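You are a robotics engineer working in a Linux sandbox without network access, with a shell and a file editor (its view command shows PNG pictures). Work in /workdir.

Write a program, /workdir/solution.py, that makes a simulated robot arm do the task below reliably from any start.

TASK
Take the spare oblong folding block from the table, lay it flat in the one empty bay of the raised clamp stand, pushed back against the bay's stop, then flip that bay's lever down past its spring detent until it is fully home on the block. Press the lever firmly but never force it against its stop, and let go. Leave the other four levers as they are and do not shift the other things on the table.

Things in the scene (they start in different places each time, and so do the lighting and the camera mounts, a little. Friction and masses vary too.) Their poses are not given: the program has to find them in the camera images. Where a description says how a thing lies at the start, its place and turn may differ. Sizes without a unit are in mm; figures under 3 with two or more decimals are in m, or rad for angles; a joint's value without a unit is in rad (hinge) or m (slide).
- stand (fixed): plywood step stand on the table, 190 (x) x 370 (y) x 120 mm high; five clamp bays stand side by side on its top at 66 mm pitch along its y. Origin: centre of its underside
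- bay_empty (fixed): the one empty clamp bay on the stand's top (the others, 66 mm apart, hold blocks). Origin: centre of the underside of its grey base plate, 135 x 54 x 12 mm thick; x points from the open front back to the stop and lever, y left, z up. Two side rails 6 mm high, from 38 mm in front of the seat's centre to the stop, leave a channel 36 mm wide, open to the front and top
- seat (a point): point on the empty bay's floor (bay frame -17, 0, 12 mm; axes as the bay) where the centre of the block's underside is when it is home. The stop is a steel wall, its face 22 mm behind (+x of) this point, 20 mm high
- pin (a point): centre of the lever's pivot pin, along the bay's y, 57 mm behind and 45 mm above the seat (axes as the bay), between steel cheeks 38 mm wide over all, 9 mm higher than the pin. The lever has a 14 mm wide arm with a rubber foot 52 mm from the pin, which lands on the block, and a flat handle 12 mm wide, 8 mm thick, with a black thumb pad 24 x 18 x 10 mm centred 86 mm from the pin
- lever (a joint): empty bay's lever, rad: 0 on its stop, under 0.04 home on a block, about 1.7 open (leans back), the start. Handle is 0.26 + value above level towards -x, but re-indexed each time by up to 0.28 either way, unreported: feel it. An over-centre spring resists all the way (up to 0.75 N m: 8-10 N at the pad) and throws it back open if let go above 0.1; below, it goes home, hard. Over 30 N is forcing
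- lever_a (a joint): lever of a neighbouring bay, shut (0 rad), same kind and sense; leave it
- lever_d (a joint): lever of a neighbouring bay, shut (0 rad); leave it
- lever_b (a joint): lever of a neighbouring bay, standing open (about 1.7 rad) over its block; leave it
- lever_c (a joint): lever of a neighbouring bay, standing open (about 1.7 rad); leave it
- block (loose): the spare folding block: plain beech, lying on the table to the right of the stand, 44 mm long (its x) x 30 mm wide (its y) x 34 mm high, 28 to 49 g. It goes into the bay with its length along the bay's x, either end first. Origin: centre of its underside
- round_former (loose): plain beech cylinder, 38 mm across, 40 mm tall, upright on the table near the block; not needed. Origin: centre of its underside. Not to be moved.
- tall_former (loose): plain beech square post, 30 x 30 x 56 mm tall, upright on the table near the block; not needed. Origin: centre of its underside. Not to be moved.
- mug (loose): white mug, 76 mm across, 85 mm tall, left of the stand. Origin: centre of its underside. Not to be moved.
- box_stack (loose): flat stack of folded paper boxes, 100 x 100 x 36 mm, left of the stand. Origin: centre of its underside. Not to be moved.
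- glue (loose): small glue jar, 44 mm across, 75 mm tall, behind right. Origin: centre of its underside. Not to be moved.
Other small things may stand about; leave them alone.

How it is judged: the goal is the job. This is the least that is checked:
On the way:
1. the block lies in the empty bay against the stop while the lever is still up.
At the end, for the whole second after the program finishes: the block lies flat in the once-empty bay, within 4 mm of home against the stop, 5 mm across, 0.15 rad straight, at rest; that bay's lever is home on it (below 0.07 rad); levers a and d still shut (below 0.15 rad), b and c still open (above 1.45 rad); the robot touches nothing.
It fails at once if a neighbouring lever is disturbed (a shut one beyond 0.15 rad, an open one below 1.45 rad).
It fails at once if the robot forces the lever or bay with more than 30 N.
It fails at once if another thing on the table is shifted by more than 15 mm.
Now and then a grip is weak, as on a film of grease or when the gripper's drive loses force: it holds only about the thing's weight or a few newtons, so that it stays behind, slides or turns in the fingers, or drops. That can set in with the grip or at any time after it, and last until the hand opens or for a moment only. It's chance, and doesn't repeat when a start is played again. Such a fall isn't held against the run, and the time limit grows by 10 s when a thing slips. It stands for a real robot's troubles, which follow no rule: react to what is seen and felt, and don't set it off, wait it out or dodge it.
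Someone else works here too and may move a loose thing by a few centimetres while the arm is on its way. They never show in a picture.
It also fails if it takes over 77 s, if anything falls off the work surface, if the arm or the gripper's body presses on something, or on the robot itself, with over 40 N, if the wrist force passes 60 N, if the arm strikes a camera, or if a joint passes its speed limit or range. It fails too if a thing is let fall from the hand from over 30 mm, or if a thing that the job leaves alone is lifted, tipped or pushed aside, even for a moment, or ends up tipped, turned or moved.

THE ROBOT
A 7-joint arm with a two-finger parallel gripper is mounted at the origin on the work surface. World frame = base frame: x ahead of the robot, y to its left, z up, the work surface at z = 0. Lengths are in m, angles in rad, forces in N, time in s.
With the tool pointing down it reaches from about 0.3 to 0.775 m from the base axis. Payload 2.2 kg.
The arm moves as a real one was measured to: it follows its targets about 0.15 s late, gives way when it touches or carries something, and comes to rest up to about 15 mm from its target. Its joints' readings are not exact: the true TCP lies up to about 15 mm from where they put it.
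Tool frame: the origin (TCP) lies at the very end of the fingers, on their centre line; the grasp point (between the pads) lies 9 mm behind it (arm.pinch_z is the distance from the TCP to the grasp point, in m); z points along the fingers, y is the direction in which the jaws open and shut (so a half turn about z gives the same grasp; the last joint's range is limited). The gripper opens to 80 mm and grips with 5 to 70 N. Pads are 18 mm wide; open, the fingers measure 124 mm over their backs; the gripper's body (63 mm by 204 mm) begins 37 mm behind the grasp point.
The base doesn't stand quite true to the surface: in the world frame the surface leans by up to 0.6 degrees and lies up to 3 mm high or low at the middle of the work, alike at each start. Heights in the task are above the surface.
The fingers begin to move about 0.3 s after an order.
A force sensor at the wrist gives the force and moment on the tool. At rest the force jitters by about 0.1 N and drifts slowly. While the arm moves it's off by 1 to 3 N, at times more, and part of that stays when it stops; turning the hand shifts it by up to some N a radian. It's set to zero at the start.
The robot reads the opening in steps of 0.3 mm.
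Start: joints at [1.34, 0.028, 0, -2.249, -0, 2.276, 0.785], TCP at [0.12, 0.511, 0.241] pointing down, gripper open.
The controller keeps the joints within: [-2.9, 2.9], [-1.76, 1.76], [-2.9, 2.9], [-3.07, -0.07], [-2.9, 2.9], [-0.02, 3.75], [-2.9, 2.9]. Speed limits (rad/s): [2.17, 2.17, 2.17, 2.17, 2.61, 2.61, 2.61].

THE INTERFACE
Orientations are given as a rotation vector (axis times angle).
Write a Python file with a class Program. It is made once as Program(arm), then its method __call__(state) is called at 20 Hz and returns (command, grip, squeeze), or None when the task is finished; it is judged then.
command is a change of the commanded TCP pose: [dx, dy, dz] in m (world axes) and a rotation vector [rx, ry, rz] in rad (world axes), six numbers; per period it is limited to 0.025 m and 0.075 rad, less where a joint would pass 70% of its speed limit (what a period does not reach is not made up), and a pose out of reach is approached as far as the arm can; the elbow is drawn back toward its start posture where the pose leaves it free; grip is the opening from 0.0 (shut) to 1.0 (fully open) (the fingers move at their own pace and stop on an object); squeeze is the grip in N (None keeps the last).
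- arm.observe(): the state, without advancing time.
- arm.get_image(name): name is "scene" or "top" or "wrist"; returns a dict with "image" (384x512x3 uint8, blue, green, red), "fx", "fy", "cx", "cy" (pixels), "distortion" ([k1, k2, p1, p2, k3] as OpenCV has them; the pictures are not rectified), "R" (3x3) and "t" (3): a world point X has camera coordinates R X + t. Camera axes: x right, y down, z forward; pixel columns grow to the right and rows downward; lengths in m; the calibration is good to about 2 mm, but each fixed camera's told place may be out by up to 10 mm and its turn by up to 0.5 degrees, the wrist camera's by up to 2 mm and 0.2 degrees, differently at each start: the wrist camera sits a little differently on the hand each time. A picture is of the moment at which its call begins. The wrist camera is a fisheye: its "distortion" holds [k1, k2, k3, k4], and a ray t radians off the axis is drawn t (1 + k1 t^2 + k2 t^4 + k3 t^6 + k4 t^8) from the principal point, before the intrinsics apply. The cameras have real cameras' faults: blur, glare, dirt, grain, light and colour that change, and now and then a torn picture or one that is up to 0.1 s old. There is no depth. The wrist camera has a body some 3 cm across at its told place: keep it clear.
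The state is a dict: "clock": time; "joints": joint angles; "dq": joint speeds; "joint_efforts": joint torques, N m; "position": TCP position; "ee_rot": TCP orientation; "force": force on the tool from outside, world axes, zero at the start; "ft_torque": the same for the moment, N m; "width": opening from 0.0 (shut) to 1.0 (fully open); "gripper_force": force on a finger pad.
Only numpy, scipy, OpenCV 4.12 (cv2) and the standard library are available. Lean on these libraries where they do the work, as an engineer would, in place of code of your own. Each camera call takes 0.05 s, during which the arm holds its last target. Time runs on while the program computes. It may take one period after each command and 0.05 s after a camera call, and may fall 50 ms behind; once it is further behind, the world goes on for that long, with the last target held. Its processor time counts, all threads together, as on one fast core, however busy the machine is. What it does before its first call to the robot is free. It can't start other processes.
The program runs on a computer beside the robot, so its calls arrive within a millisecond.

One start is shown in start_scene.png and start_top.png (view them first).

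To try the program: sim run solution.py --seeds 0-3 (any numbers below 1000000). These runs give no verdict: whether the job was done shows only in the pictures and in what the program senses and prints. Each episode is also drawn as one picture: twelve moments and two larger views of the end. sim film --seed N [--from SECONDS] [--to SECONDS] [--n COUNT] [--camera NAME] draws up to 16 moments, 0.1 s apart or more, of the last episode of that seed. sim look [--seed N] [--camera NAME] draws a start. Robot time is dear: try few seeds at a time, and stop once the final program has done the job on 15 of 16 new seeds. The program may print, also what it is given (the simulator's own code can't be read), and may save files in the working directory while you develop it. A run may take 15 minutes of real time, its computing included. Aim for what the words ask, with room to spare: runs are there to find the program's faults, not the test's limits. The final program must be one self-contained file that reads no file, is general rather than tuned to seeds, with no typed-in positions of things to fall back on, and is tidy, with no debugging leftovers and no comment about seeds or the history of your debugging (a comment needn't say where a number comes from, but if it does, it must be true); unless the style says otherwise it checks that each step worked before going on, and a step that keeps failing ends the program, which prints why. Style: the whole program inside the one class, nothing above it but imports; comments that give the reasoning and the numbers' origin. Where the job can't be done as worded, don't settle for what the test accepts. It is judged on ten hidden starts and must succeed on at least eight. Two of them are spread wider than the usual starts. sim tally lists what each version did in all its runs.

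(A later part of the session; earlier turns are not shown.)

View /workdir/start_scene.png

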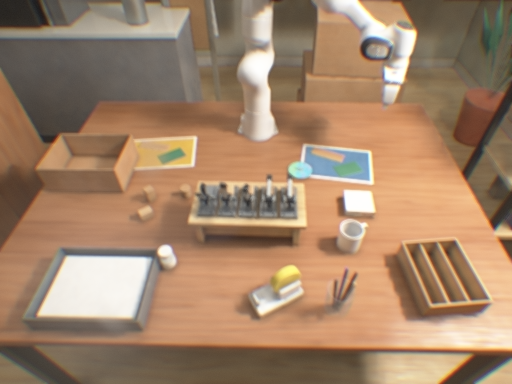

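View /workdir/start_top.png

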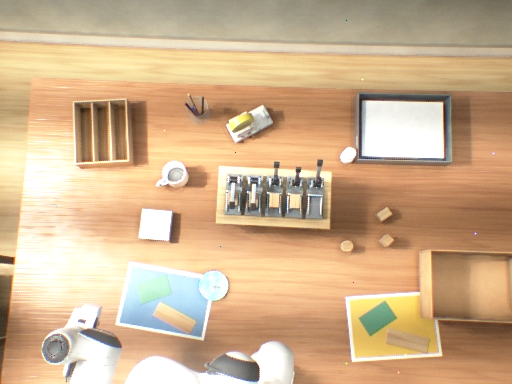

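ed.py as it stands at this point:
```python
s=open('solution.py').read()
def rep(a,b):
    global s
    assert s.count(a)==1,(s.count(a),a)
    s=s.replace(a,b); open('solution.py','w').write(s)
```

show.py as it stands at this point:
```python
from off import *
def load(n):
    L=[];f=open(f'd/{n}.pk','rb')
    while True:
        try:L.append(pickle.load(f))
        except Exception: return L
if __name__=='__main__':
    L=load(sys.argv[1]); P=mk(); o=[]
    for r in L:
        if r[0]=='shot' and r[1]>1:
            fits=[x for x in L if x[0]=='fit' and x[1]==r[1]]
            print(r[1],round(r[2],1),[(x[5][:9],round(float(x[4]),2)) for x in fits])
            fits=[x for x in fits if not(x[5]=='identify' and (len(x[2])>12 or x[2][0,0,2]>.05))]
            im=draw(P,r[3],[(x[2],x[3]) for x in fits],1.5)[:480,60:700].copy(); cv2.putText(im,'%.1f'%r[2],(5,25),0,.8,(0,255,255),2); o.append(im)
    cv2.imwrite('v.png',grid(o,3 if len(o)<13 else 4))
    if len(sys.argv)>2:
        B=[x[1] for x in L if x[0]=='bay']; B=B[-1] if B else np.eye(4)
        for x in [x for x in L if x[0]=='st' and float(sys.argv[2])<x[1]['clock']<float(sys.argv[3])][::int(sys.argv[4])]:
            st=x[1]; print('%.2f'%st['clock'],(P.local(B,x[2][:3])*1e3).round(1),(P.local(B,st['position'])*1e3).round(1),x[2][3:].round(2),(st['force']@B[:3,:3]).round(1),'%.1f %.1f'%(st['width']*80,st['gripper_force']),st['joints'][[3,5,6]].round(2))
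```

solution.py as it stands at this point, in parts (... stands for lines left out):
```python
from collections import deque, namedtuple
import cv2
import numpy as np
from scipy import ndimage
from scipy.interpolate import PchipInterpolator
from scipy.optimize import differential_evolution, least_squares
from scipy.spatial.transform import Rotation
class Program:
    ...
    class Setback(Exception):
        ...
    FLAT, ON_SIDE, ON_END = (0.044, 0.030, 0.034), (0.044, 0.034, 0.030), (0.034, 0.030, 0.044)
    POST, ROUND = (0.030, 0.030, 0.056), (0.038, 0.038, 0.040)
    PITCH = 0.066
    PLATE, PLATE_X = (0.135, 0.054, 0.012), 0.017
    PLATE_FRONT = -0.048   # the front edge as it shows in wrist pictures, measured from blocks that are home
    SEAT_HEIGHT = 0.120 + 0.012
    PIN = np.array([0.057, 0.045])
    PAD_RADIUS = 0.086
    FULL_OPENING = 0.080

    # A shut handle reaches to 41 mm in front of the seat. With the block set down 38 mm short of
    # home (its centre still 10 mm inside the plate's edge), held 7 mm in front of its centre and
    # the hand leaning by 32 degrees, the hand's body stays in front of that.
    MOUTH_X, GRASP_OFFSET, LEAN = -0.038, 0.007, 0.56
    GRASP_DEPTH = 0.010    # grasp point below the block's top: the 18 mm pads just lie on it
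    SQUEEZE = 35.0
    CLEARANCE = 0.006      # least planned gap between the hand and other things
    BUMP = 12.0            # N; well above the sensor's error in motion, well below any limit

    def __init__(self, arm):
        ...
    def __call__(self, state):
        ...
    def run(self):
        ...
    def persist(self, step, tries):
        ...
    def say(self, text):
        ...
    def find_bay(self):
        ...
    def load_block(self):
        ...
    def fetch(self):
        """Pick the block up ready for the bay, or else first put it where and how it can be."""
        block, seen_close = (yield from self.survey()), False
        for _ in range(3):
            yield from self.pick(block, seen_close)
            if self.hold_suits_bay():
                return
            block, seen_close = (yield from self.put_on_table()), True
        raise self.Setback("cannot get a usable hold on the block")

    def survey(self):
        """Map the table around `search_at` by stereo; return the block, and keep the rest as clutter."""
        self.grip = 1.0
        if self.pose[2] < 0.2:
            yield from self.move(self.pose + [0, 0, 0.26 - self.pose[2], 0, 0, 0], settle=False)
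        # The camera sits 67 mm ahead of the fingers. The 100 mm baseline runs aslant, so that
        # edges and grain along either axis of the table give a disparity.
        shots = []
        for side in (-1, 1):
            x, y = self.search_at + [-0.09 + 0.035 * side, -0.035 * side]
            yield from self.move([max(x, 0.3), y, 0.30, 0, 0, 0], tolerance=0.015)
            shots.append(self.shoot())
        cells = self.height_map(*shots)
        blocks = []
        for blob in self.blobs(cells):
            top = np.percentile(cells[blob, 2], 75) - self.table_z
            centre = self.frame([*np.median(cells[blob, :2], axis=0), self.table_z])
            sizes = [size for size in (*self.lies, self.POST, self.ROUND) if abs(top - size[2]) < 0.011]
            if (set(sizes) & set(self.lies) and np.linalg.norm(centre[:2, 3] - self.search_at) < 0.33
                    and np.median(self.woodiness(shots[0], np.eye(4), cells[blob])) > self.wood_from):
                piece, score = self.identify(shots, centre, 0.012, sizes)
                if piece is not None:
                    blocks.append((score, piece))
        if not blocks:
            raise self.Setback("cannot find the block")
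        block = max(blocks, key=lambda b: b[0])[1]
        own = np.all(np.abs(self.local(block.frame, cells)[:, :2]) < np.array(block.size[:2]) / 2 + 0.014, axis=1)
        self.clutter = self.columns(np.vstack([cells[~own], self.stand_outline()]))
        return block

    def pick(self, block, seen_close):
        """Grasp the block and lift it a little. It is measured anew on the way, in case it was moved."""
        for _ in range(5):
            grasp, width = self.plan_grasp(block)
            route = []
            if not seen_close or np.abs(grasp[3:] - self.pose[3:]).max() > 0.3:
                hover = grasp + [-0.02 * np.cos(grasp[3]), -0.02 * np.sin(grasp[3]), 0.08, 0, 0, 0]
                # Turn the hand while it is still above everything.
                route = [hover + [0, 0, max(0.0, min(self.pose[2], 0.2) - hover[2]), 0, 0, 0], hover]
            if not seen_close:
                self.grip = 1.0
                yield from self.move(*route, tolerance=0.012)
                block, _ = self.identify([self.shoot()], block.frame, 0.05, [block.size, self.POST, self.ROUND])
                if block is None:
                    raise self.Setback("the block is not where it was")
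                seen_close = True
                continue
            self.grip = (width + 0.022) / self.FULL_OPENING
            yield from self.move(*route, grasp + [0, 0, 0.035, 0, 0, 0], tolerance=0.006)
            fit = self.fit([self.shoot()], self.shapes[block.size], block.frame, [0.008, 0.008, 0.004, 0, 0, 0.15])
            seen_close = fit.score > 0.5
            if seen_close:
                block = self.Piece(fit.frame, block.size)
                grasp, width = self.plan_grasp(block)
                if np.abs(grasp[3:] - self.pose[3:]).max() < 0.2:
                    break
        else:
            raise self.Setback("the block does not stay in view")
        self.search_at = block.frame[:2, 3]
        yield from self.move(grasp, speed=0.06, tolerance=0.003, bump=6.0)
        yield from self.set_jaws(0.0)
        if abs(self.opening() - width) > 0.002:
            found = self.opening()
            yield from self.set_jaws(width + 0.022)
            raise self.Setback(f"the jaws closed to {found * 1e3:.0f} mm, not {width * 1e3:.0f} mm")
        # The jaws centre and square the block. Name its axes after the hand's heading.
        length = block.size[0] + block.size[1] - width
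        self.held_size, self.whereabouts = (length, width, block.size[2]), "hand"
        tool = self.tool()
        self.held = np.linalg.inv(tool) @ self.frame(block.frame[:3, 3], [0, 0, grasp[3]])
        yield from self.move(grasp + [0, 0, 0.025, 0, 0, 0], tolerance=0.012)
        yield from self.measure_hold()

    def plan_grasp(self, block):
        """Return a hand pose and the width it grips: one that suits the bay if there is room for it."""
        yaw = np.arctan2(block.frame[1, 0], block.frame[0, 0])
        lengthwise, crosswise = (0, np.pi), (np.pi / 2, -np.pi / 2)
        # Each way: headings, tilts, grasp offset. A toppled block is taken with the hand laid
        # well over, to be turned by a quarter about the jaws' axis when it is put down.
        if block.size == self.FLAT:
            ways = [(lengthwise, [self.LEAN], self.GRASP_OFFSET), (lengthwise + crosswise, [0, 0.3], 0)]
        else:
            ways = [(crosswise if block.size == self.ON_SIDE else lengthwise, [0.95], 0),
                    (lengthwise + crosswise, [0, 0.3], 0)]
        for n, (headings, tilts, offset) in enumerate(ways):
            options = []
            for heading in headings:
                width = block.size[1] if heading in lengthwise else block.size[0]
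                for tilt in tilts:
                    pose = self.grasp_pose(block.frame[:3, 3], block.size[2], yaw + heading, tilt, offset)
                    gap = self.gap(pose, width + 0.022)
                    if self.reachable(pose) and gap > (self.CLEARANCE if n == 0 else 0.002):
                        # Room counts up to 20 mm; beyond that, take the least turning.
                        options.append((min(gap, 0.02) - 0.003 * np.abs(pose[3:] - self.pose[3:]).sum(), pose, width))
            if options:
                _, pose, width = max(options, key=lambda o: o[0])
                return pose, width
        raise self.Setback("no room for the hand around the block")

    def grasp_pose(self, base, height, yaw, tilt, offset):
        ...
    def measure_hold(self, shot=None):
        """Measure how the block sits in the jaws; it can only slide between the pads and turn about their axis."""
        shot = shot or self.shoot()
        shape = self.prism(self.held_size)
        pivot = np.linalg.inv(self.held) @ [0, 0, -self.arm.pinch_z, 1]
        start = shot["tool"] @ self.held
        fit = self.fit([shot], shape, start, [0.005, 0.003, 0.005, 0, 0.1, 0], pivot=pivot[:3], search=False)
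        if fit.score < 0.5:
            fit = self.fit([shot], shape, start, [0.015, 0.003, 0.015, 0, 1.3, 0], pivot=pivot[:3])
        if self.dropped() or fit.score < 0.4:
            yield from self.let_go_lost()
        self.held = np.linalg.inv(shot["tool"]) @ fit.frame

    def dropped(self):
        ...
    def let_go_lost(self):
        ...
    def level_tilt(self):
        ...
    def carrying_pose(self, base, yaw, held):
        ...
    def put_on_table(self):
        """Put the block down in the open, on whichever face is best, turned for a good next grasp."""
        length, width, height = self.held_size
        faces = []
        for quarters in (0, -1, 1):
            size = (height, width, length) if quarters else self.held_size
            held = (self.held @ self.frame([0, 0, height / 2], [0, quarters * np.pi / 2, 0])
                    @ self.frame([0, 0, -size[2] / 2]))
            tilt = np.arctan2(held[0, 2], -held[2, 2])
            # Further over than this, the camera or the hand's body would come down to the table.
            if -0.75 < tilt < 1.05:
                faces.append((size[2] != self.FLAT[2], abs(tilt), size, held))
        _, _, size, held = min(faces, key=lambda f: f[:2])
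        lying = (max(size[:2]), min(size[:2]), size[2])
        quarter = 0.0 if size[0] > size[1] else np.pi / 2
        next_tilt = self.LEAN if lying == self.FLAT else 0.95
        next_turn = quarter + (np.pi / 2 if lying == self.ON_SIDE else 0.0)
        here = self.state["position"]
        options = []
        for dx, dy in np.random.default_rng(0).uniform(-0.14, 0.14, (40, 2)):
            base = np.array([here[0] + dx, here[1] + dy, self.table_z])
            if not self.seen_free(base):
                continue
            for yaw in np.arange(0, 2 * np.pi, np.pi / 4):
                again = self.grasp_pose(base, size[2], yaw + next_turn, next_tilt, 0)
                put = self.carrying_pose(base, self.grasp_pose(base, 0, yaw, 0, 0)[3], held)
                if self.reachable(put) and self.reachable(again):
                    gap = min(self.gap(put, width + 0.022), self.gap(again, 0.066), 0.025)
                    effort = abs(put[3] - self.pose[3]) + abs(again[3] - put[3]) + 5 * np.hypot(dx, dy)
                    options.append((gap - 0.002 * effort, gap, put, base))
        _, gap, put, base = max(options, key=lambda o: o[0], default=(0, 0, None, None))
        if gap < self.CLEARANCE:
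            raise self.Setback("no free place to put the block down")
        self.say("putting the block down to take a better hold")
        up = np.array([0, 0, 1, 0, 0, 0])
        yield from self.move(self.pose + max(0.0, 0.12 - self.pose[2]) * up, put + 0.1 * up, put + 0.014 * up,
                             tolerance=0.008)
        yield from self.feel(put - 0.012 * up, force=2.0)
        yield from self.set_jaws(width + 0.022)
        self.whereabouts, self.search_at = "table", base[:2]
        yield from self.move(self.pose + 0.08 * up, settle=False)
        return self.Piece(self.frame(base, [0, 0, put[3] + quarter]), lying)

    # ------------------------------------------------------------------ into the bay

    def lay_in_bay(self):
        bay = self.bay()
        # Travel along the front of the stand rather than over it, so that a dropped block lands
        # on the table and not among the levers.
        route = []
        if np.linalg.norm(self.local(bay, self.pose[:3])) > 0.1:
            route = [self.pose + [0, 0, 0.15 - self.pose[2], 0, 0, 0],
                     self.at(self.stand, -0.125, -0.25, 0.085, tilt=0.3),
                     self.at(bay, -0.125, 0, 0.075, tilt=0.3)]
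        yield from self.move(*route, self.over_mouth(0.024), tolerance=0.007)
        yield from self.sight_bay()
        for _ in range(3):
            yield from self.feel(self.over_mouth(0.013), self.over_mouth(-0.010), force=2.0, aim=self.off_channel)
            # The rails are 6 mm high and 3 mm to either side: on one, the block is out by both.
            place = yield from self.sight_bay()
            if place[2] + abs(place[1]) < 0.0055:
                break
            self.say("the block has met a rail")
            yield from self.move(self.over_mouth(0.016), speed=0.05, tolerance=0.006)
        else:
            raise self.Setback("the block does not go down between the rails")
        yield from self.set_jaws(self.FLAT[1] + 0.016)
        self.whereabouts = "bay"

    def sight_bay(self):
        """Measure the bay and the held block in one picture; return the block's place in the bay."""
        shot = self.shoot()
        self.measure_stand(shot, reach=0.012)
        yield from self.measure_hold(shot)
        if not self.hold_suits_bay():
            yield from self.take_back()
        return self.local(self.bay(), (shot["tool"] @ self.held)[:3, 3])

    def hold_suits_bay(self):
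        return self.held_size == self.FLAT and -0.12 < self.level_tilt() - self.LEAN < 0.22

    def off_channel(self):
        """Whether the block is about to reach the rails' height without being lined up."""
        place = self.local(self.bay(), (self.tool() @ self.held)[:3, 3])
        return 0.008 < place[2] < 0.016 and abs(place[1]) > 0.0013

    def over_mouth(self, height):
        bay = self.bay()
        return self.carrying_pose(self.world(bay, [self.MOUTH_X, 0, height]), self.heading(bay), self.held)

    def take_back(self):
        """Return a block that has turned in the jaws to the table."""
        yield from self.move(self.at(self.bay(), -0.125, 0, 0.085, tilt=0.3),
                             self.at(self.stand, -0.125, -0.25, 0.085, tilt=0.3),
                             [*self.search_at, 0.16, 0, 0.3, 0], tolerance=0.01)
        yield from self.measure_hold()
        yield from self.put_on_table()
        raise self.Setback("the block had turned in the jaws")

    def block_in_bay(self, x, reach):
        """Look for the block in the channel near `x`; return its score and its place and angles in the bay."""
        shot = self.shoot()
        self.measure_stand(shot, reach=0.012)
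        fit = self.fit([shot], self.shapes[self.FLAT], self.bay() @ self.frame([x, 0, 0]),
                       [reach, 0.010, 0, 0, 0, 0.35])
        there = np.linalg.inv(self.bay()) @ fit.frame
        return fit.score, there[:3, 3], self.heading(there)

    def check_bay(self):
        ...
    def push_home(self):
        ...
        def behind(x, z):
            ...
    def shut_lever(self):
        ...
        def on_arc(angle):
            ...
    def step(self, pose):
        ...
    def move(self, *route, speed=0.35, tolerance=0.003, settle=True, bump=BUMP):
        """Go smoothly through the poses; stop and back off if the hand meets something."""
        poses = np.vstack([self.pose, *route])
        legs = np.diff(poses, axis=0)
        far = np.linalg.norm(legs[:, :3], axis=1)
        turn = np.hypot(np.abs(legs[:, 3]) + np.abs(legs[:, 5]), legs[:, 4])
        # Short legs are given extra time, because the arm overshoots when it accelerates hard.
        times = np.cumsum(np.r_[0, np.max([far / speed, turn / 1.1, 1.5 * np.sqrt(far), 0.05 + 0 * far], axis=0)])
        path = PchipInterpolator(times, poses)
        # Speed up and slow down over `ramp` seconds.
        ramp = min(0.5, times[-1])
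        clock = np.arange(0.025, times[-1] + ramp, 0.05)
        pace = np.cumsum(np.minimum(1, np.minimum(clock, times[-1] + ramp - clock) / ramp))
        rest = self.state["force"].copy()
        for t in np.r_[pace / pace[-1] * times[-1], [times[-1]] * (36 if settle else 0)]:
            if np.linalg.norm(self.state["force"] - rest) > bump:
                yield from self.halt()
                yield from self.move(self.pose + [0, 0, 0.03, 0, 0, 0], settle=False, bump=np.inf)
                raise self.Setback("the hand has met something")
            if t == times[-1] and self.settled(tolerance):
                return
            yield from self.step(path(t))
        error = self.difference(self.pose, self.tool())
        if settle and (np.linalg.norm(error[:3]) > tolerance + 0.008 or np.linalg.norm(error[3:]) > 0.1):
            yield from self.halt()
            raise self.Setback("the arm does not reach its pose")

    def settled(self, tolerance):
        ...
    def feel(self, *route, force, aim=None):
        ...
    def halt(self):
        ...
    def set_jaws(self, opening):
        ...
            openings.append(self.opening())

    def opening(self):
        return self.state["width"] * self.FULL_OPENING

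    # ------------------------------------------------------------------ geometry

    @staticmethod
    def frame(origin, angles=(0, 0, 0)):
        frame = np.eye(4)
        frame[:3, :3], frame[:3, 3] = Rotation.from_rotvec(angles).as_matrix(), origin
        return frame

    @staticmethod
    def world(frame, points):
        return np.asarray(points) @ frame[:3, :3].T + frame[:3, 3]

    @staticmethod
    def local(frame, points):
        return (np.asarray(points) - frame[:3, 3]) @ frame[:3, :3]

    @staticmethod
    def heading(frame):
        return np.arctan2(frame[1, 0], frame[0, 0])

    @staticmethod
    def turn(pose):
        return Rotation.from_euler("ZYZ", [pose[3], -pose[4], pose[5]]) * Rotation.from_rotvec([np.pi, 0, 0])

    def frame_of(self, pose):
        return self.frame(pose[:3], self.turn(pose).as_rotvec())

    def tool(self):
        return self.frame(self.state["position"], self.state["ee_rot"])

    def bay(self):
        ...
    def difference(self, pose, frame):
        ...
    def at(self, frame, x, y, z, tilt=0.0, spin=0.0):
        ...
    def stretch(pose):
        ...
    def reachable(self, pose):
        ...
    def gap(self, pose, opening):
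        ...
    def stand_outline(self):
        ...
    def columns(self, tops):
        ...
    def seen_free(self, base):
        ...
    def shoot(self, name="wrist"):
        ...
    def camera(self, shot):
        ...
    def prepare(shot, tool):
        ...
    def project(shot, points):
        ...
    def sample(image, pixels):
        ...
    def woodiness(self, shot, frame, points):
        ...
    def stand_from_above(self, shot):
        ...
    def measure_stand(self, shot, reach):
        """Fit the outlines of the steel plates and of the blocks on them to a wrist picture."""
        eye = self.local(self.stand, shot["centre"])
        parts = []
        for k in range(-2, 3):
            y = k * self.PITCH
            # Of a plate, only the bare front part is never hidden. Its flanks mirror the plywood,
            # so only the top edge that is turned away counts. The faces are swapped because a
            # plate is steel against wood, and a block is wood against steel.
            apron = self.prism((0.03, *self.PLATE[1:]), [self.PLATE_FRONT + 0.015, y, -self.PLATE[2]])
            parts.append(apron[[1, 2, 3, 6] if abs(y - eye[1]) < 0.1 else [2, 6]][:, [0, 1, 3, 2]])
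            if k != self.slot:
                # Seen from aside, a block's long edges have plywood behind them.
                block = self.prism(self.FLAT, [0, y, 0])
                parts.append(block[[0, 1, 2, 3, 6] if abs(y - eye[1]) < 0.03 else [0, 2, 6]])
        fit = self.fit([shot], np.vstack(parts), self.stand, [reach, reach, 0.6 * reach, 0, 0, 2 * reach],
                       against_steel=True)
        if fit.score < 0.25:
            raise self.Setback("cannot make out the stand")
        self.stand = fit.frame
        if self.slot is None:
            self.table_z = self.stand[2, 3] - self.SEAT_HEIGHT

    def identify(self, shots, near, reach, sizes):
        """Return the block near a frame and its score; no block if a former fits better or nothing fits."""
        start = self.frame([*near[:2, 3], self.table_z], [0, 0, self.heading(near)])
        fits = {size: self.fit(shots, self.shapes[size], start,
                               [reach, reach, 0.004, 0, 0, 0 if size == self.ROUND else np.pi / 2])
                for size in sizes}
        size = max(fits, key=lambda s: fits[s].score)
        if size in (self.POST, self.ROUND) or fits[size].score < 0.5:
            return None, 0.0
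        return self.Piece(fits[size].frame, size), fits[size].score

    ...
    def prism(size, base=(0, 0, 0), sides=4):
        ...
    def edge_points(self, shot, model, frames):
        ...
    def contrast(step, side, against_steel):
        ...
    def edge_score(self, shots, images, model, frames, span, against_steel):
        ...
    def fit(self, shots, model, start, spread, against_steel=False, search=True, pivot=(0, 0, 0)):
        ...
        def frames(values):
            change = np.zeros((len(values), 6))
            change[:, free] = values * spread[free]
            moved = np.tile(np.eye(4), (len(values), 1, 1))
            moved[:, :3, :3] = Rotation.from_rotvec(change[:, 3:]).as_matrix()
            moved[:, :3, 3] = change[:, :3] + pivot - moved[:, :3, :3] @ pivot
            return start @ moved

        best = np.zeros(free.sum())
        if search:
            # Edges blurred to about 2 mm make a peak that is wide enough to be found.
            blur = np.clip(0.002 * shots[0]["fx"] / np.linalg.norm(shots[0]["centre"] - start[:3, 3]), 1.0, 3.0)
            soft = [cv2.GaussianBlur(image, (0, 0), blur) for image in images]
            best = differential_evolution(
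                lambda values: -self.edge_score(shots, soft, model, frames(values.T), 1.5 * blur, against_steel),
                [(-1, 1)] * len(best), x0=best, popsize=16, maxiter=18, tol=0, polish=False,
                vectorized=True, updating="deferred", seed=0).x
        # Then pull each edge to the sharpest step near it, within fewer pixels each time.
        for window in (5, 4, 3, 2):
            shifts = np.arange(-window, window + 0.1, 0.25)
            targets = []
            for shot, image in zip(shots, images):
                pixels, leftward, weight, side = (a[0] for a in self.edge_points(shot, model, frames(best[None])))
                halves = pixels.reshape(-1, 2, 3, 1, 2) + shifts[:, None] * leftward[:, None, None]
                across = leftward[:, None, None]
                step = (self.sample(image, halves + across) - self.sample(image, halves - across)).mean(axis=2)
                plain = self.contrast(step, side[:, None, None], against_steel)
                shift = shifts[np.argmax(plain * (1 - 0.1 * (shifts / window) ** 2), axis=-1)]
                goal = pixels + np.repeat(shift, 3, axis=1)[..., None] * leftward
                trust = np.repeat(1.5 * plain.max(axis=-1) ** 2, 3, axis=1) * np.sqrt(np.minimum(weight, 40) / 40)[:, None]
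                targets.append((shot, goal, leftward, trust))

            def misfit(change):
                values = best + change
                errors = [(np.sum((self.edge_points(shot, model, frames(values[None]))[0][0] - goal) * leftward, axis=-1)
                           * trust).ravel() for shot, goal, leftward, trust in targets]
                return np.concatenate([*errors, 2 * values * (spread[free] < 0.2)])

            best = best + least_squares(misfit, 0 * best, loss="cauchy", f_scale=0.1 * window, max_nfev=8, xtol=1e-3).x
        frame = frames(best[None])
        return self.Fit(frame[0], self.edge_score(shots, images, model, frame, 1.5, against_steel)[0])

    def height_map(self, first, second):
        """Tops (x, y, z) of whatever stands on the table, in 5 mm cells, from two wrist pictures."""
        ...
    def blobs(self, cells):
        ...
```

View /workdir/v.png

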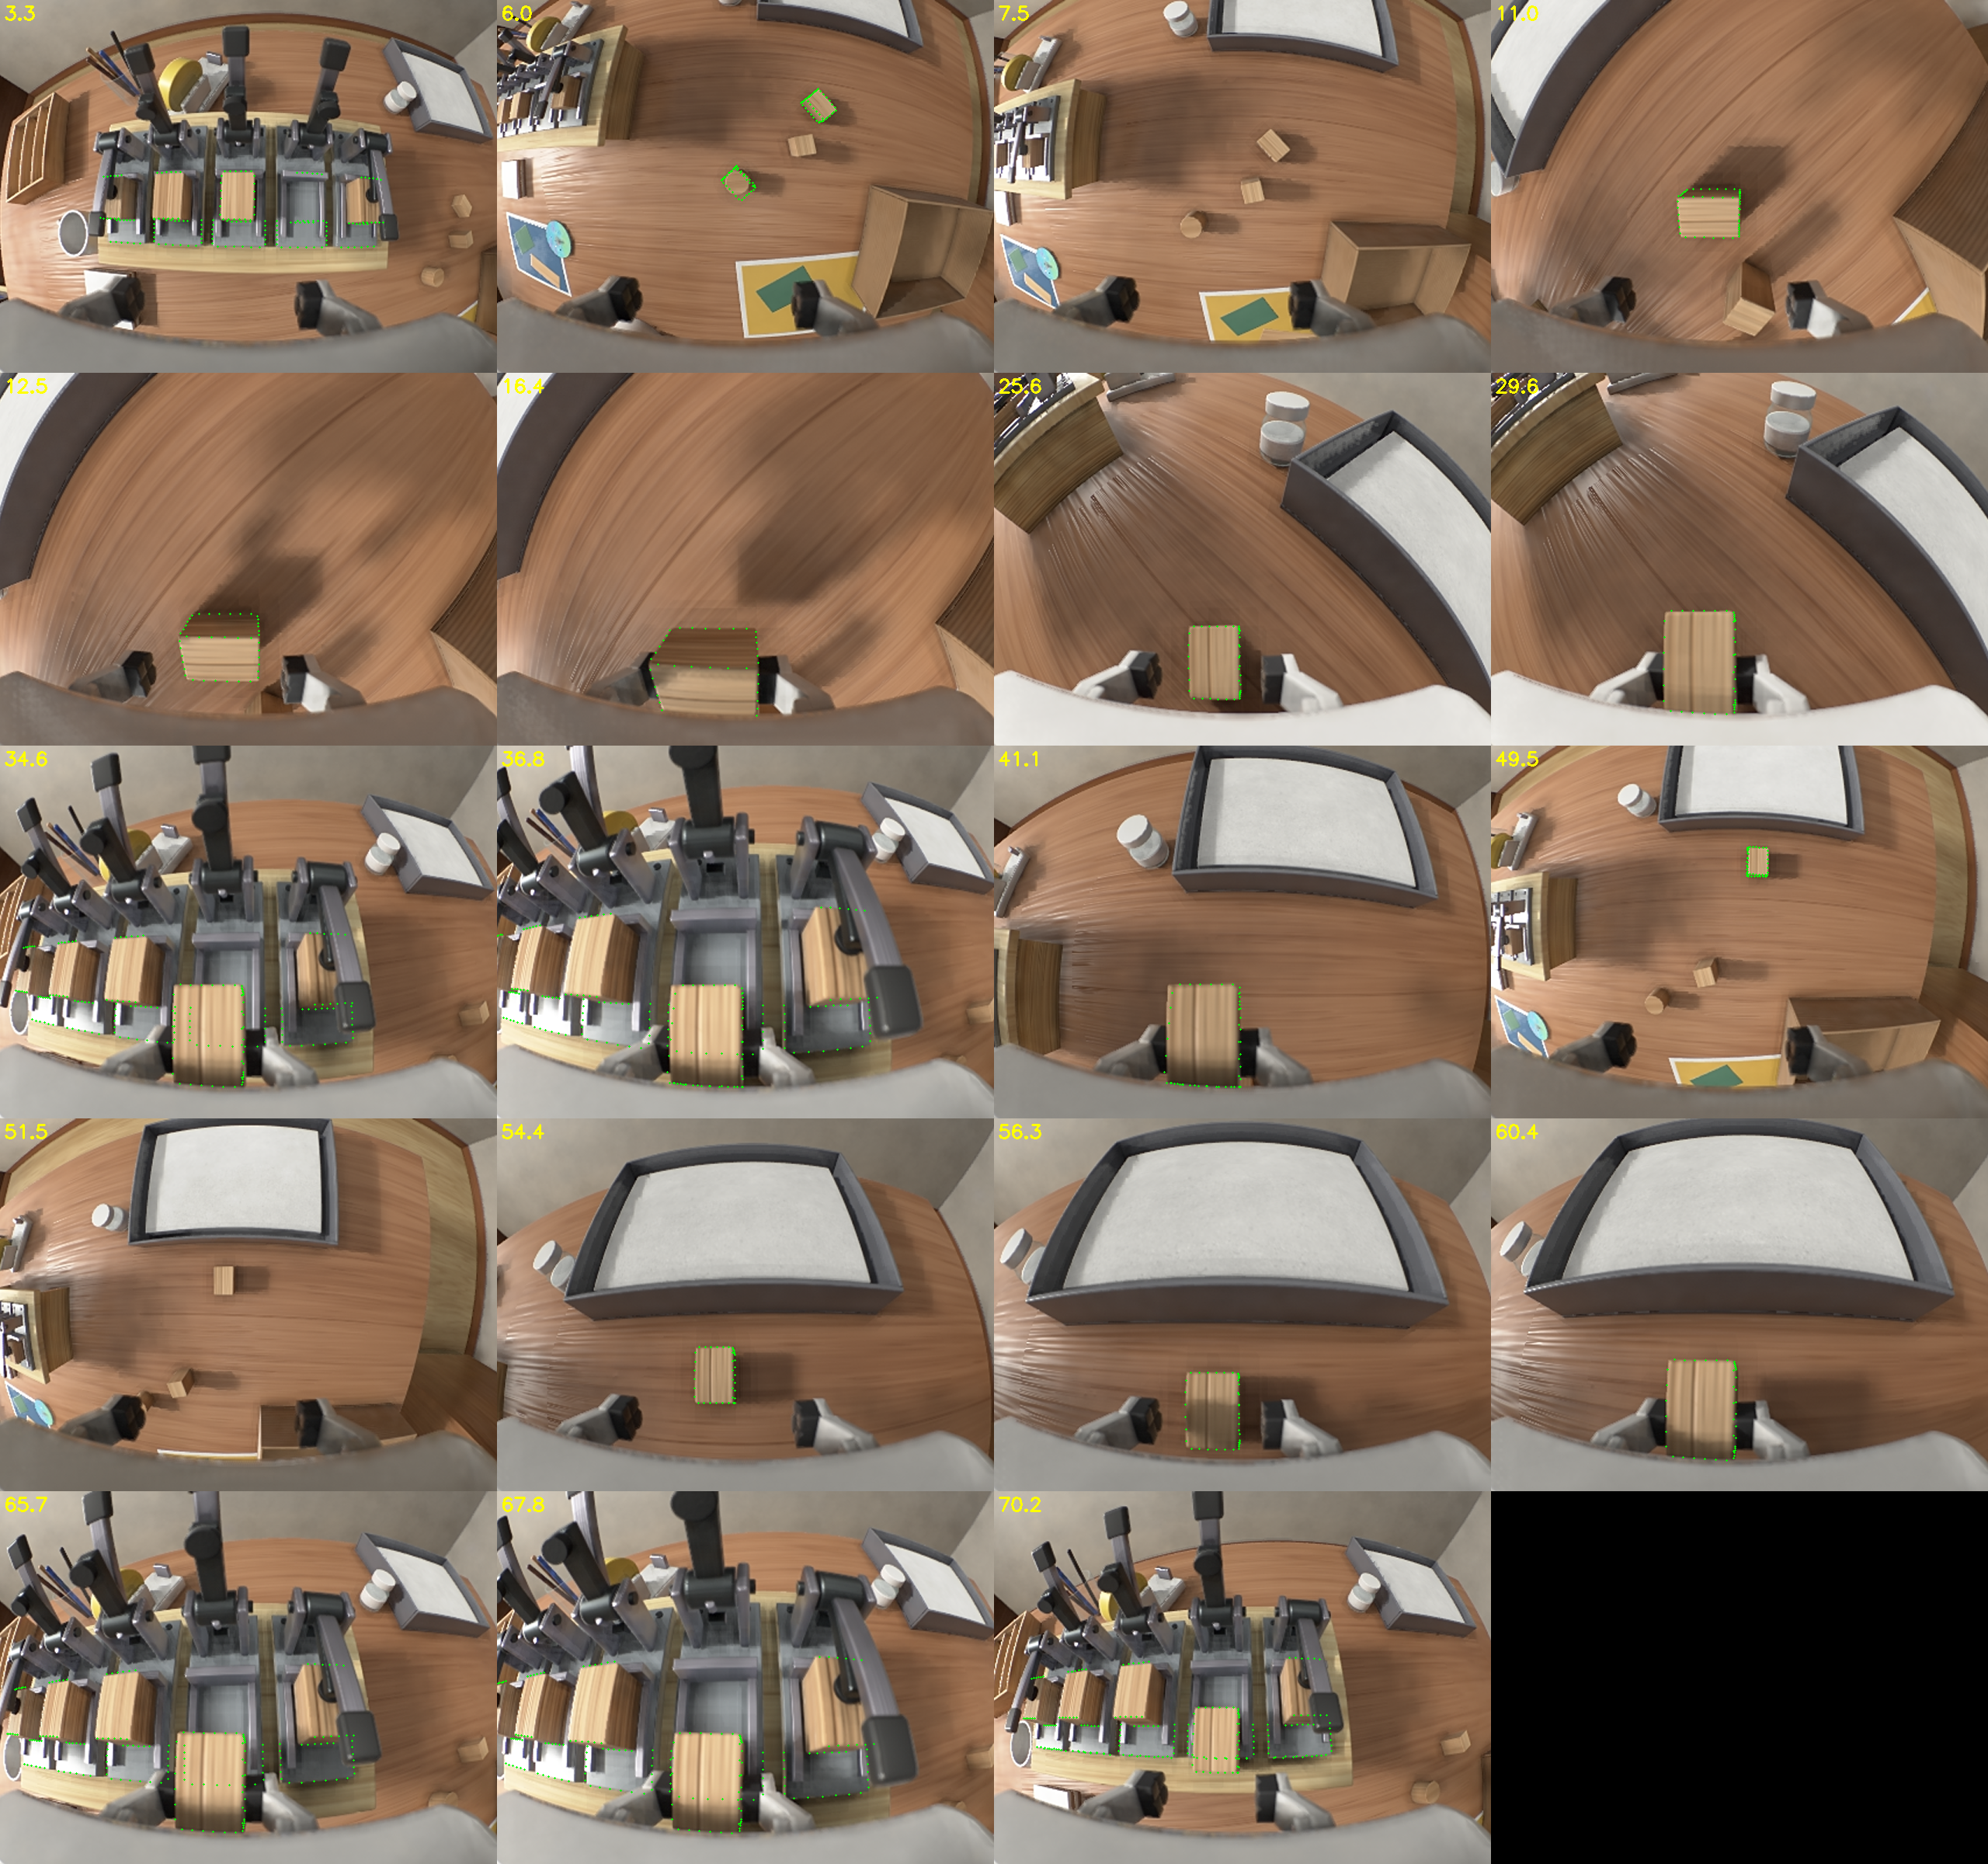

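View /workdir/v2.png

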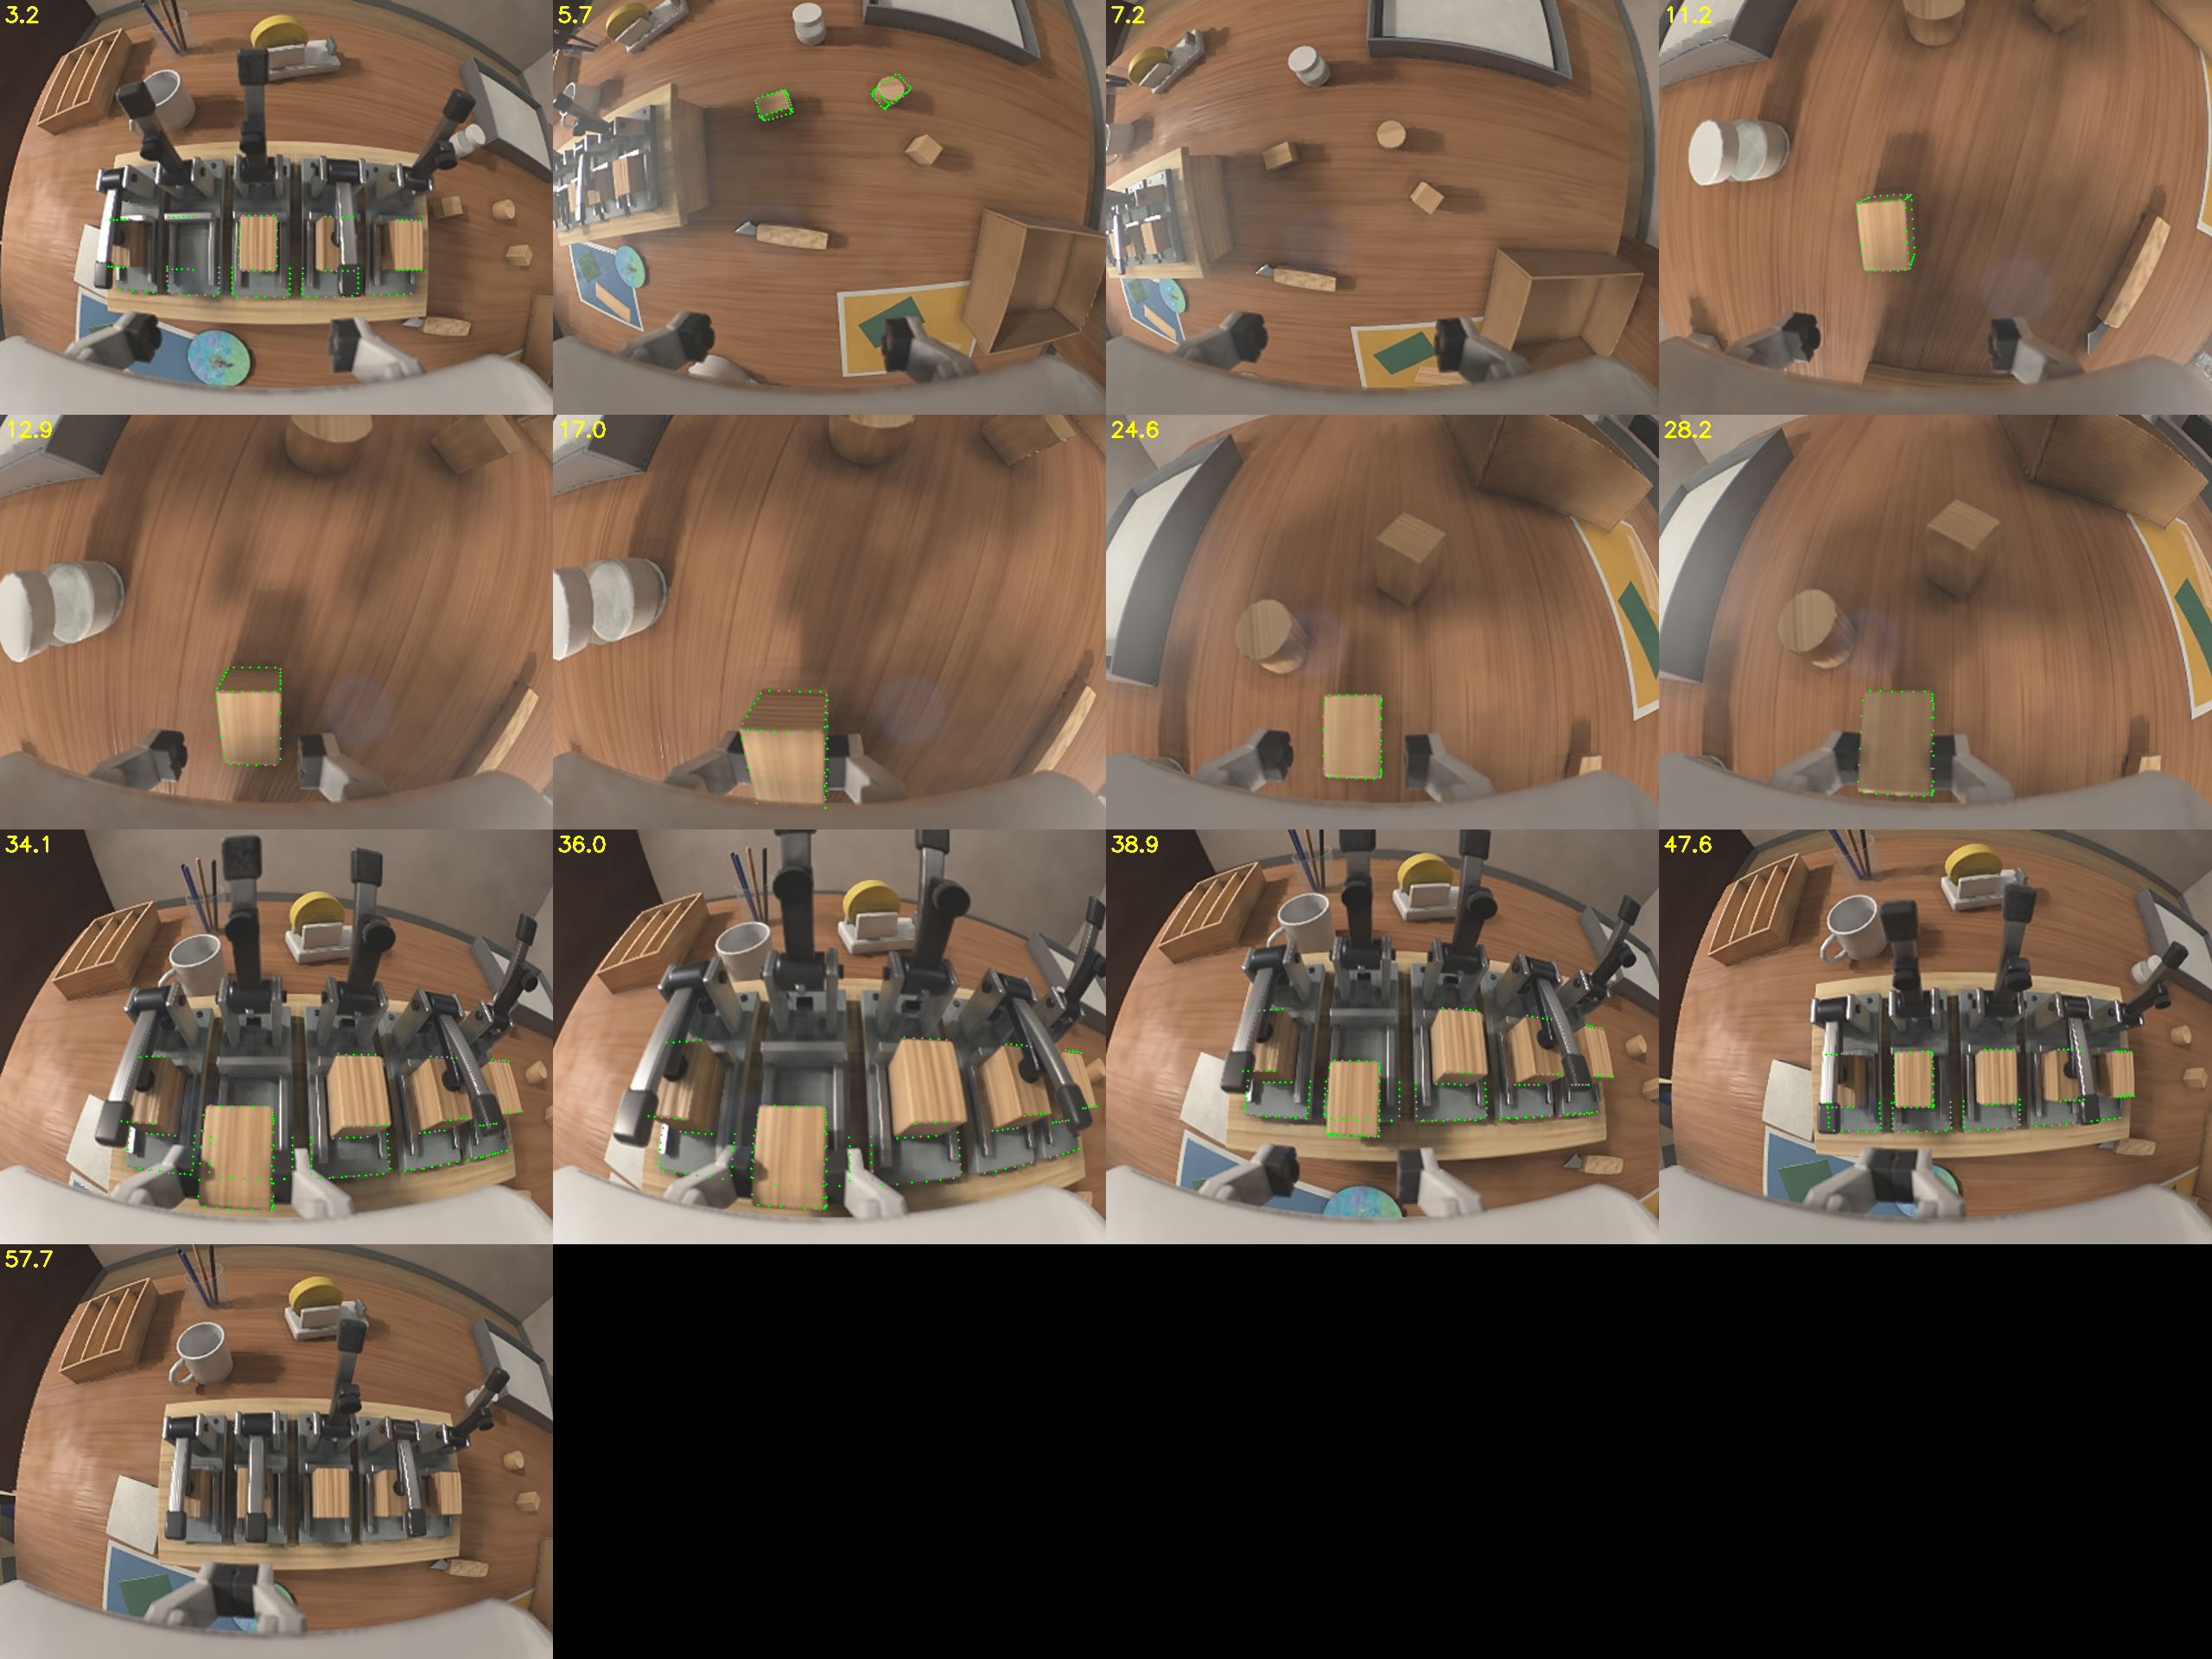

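```bash
cd /workdir; python3 - <<'E'
from ed import *
import ed
def between(a,b): 
    t=ed.s; return t[t.index(a):t.index(b)]
rep("held 7 mm","held 9 mm"); rep("-0.038, 0.007, 0.56","-0.038, 0.009, 0.56")
rep('''            if np.linalg.norm(self.state["force"] - rest) > bump:
''','''            force = self.state["force"]
            if np.linalg.norm(force - rest) > bump and np.linalg.norm(force) > np.linalg.norm(rest):
''')
rep("        far = np.linalg.norm(legs[:, :3], axis=1)\n","        # Tilting the hand swings the wrist, and so counts as travel.\n        far = np.linalg.norm(legs[:, :3], axis=1) + 0.12 * np.abs(legs[:, 4])\n")
rep('''            best = best + least_squares(misfit, 0 * best, loss="cauchy", f_scale=0.1 * window, max_nfev=8, xtol=1e-3).x''',
'''            best = best + least_squares(misfit, 0 * best, bounds=(-1.2 - best, 1.2 - best), loss="cauchy",
                                        f_scale=0.1 * window, max_nfev=8, xtol=1e-3).x
            best = np.clip(best, -1.15, 1.15)''')
rep("[reach, reach, 0.6 * reach, 0, 0, 2 * reach]","[reach, reach, 0.012, 0, 0, 2 * reach]")
ed.s=ed.s.replace("reach=0.012)","reach=0.015)")
rep("[reach, reach, 0.004, 0, 0, 0 if","[reach, reach, 0.003, 0, 0, 0 if")
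rep(between('        fit = self.fit([shot], shape, start, [0.005','        if self.dropped() or fit.score'),
'''        fit = self.fit([shot], shape, start, [0.004, 0.003, 0.004, 0, 0.05, 0], pivot=pivot[:3], search=False)
        # From above, a small turn is hard to tell from a slide: believe in one only if it fits clearly better.
        if fit.score < 0.7:
            for turn in (0.3, 1.3):
                slipped = self.fit([shot], shape, start, [0.012, 0.003, 0.012, 0, turn, 0], pivot=pivot[:3])
                if slipped.score > fit.score + 0.05:
                    fit = slipped
''')
rep(between('    def pick(self','        self.search_at = block.frame[:2, 3]'),
'''    def approach(self, block, seen_close):
        """Bring the open hand over the block, measuring it anew on the way in case it was moved."""
        for _ in range(5):
            grasp, width = self.plan_grasp(block)
            route = []
            if not seen_close or np.abs(grasp[3:] - self.pose[3:]).max() > 0.3:
                hover = grasp + [-0.02 * np.cos(grasp[3]), -0.02 * np.sin(grasp[3]), 0.08, 0, 0, 0]
                # Turn the hand only while it is above everything.
                high = max(hover[2], min(self.pose[2], 0.2))
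                route = [self.raised(self.pose, high), self.raised(hover, high), hover]
            if not seen_close:
                self.grip = 1.0
                yield from self.move(*route, tolerance=0.012)
                block, _ = self.identify([self.shoot()], block.frame, 0.05, [block.size, self.POST, self.ROUND])
                if block is None:
                    raise self.Setback("the block is not where it was")
                seen_close = True
                continue
            self.grip = (width + 0.022) / self.FULL_OPENING
            yield from self.move(*route, grasp + [0, 0, 0.035, 0, 0, 0], tolerance=0.006)
            start = self.frame([*block.frame[:2, 3], self.table_z], [0, 0, self.heading(block.frame)])
            fit = self.fit([self.shoot()], self.shapes[block.size], start, [0.008, 0.008, 0.003, 0, 0, 0.15])
            seen_close = fit.score > 0.5
            if seen_close:
                block = self.Piece(fit.frame, block.size)
                if np.abs(self.plan_grasp(block)[0][3:] - self.pose[3:]).max() < 0.2:
                    return block
        raise self.Setback("the block does not stay in view")

    def pick(self, block, just_put):
        """Grasp the block and lift it a little."""
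        grasp, width = self.plan_grasp(block)
        route = [grasp]
        if just_put and abs(grasp[3] - self.pose[3]) < 0.1:
            # The open jaws are still round the block and need only lean over.
            route.insert(0, (self.pose + grasp) / 2 + [0, 0, 0.006, 0, 0, 0])
        else:
            block = yield from self.approach(block, just_put)
            grasp, width = self.plan_grasp(block)
            route = [grasp]
''')
rep("        yield from self.move(grasp, speed=0.06, tolerance=0.003, bump=6.0)","        yield from self.move(*route, speed=0.07, tolerance=0.003, bump=6.0)")
rep(between('        block, seen_close = (yield from self.survey())','        raise self.Setback("cannot get a usable'),
'''        block = yield from self.survey()
        for n in range(4):
            yield from self.pick(block, just_put=n > 0)
            if self.hold_is_good():
                return
            block = yield from self.put_on_table()
''')
rep('''    def hold_suits_bay(self):
        return self.held_size == self.FLAT and -0.12 < self.level_tilt() - self.LEAN < 0.22
''','''    def hold_is_good(self):
        firm = self.state["gripper_force"] > self.SQUEEZE / 2
        return firm and self.held_size == self.FLAT and abs(self.level_tilt() - self.LEAN) < 0.12

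    def held_place(self, tool):
        """The held block's place in the bay: the centre of its underside, but the height of its lowest edge."""
        block = np.linalg.inv(self.bay()) @ tool @ self.held
        return block[:3, 3] - [0, 0, abs(block[2, 0]) * self.FLAT[0] / 2]
''')
rep('''        if not self.hold_suits_bay():
            yield from self.take_back()
        return self.local(self.bay(), (shot["tool"] @ self.held)[:3, 3])''','''        return self.held_place(shot["tool"])''')
rep('''        yield from self.sight_bay()
        for _''','''        yield from self.sight_bay()
        # A block that has sagged nose down in a weak grip still settles flat from its back edge.
        if not -0.15 < self.level_tilt() - self.LEAN < 0.6:
            yield from self.take_back()
        for _''')
rep('''        place = self.local(self.bay(), (self.tool() @ self.held)[:3, 3])
        return 0.008''','''        place = self.held_place(self.tool())
        return 0.008''')
rep(between("    def over_mouth","    def take_back"),'''    def over_mouth(self, height):
        """The hand pose that has the held block's lowest edge at `height` over the mouth of the channel."""
        bay = self.bay()
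        tilt = np.clip(self.level_tilt(), self.LEAN - 0.05, self.LEAN + 0.15)
        pose = self.at(bay, self.MOUTH_X, 0, 0.02, tilt=tilt)
        pose[:3] += bay[:3, :3] @ ([self.MOUTH_X, 0, height] - self.held_place(self.frame_of(pose)))
        return pose

''')
rep(between("        here = self.state[\"position\"]\n","    # ------------------------------------------------------------------ into the bay"),
'''        below = np.r_[(self.tool() @ self.held)[:2, 3], self.table_z]
        places = below + np.random.default_rng(0).uniform(-0.15, 0.15, (60, 3)) * [1, 1, 0]
        places = [place for place in places if self.seen_free(place)]
        if np.linalg.norm(below[:2] - self.search_at) < 0.02:
            places.append(below)
        options = []
        for base in places:
            for yaw in self.pose[3] + np.arange(0, 2 * np.pi, np.pi / 4):
                again = self.grasp_pose(base, size[2], yaw + next_turn, next_tilt, self.GRASP_OFFSET)
                put = self.carrying_pose(base, self.grasp_pose(base, 0, yaw, 0, 0)[3], held)
                if self.reachable(put) and self.reachable(again):
                    # Room counts up to 20 mm, at 2 mm for each radian turned or 0.1 m travelled.
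                    gap = min(self.gap(put, width + 0.022), self.gap(again, 0.066), 0.02)
                    effort = abs(put[3] - self.pose[3]) + abs(again[3] - put[3]) + 10 * np.linalg.norm(base - below)
                    options.append((gap - 0.002 * effort, gap, put, base))
        _, gap, put, base = max(options, key=lambda o: o[0], default=(0, 0, None, None))
        if gap < self.CLEARANCE:
            raise self.Setback("no free place to put the block down")
        self.say("putting the block down to take a better hold")
        if not np.allclose(base, below) or abs(put[3] - self.pose[3]) > 0.1:
            # 0.11 m up, the block passes over the glue jar.
            high = max(self.pose[2], self.table_z + 0.11)
            yield from self.move(self.raised(self.pose, high), self.raised(put, high), self.raised(put, put[2] + 0.016),
                                 tolerance=0.008)
        yield from self.feel(self.raised(put, put[2] + 0.012), self.raised(put, put[2] - 0.012), force=2.0)
        lies_at = (self.tool() @ held)[:3, 3]
        yield from self.set_jaws(width + 0.022)
        self.whereabouts, self.search_at = "table", base[:2]
        return self.Piece(self.frame(lies_at, [0, 0, put[3] + quarter]), lying)

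''')
rep("    def frame_of(self, pose):","""    @staticmethod
    def raised(pose, z):
        return np.r_[pose[:2], z, pose[3:]]

    def frame_of(self, pose):""")
rep("self.pose + [0, 0, 0.26 - self.pose[2], 0, 0, 0]","self.raised(self.pose, 0.26)")
rep("self.pose + [0, 0, 0.15 - self.pose[2], 0, 0, 0]","self.raised(self.pose, 0.15)")
rep("""                        options.append((min(gap, 0.02) - 0.003 * np.abs(pose[3:] - self.pose[3:]).sum(), pose, width))""",
"""                        turning = np.abs(pose[3:] - self.pose[3:]).sum() + (0 if heading in lengthwise else 2)
                        options.append((min(gap, 0.02) - 0.003 * turning, pose, width))""")
rep("# Room counts up to 20 mm; beyond that, take the least turning.","# Room counts up to 20 mm; beyond that, take the least turning, now and for the next grasp.")
E
cat > t6.py <<'E'
from show import *
for n,ids in (('L566_101',(9,10,11,12)),('L461_128',(9,10,11))):
  L=load(n); P=mk(); P.held_size=P.FLAT; P.whereabouts='table'; spy(P)
  P.held=np.linalg.inv(P.frame_of(P.grasp_pose(np.array([.5,0,0]),.034,0,.56,.007)))@P.frame([.5,0,0])
  for r in L:
    if r[0]=='shot' and r[1] in ids:
      sh=P.prepare(dict(r[3]),r[3]['tool']); P.fits=[]; list(P.measure_hold(sh)); print(n,r[2],P.held[:3,3]*1e3,P.level_tilt(),[round(f[1].score,2) for f in P.fits])
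E
python3 t6.py
```

```text
L566_101 29.5667 [-5.3677 -1.2103 14.5848] 0.5594663749842341 [np.float64(0.76)]
L566_101 34.6167 [-6.1273 -1.614  15.6417] 0.5569927955681446 [np.float64(0.75)]
L566_101 36.7833 [-6.0517 -0.9077 15.3336] 0.5571461425259906 [np.float64(0.73)]
L566_101 41.1417 [-5.2867 -1.2386 14.7582] 0.5560165178654006 [np.float64(0.74)]
L461_128 28.175 [-17.3214  -0.3839  17.2525] 0.754204995826982 [np.float64(0.59), np.float64(0.67), np.float64(0.67)]
L461_128 34.075 [-17.3439  -0.8499  17.2726] 0.7534606079665511 [np.float64(0.74)]
L461_128 36.0417 [-18.0439  -1.001   18.8955] 0.7542147906782315 [np.float64(0.72)]
```

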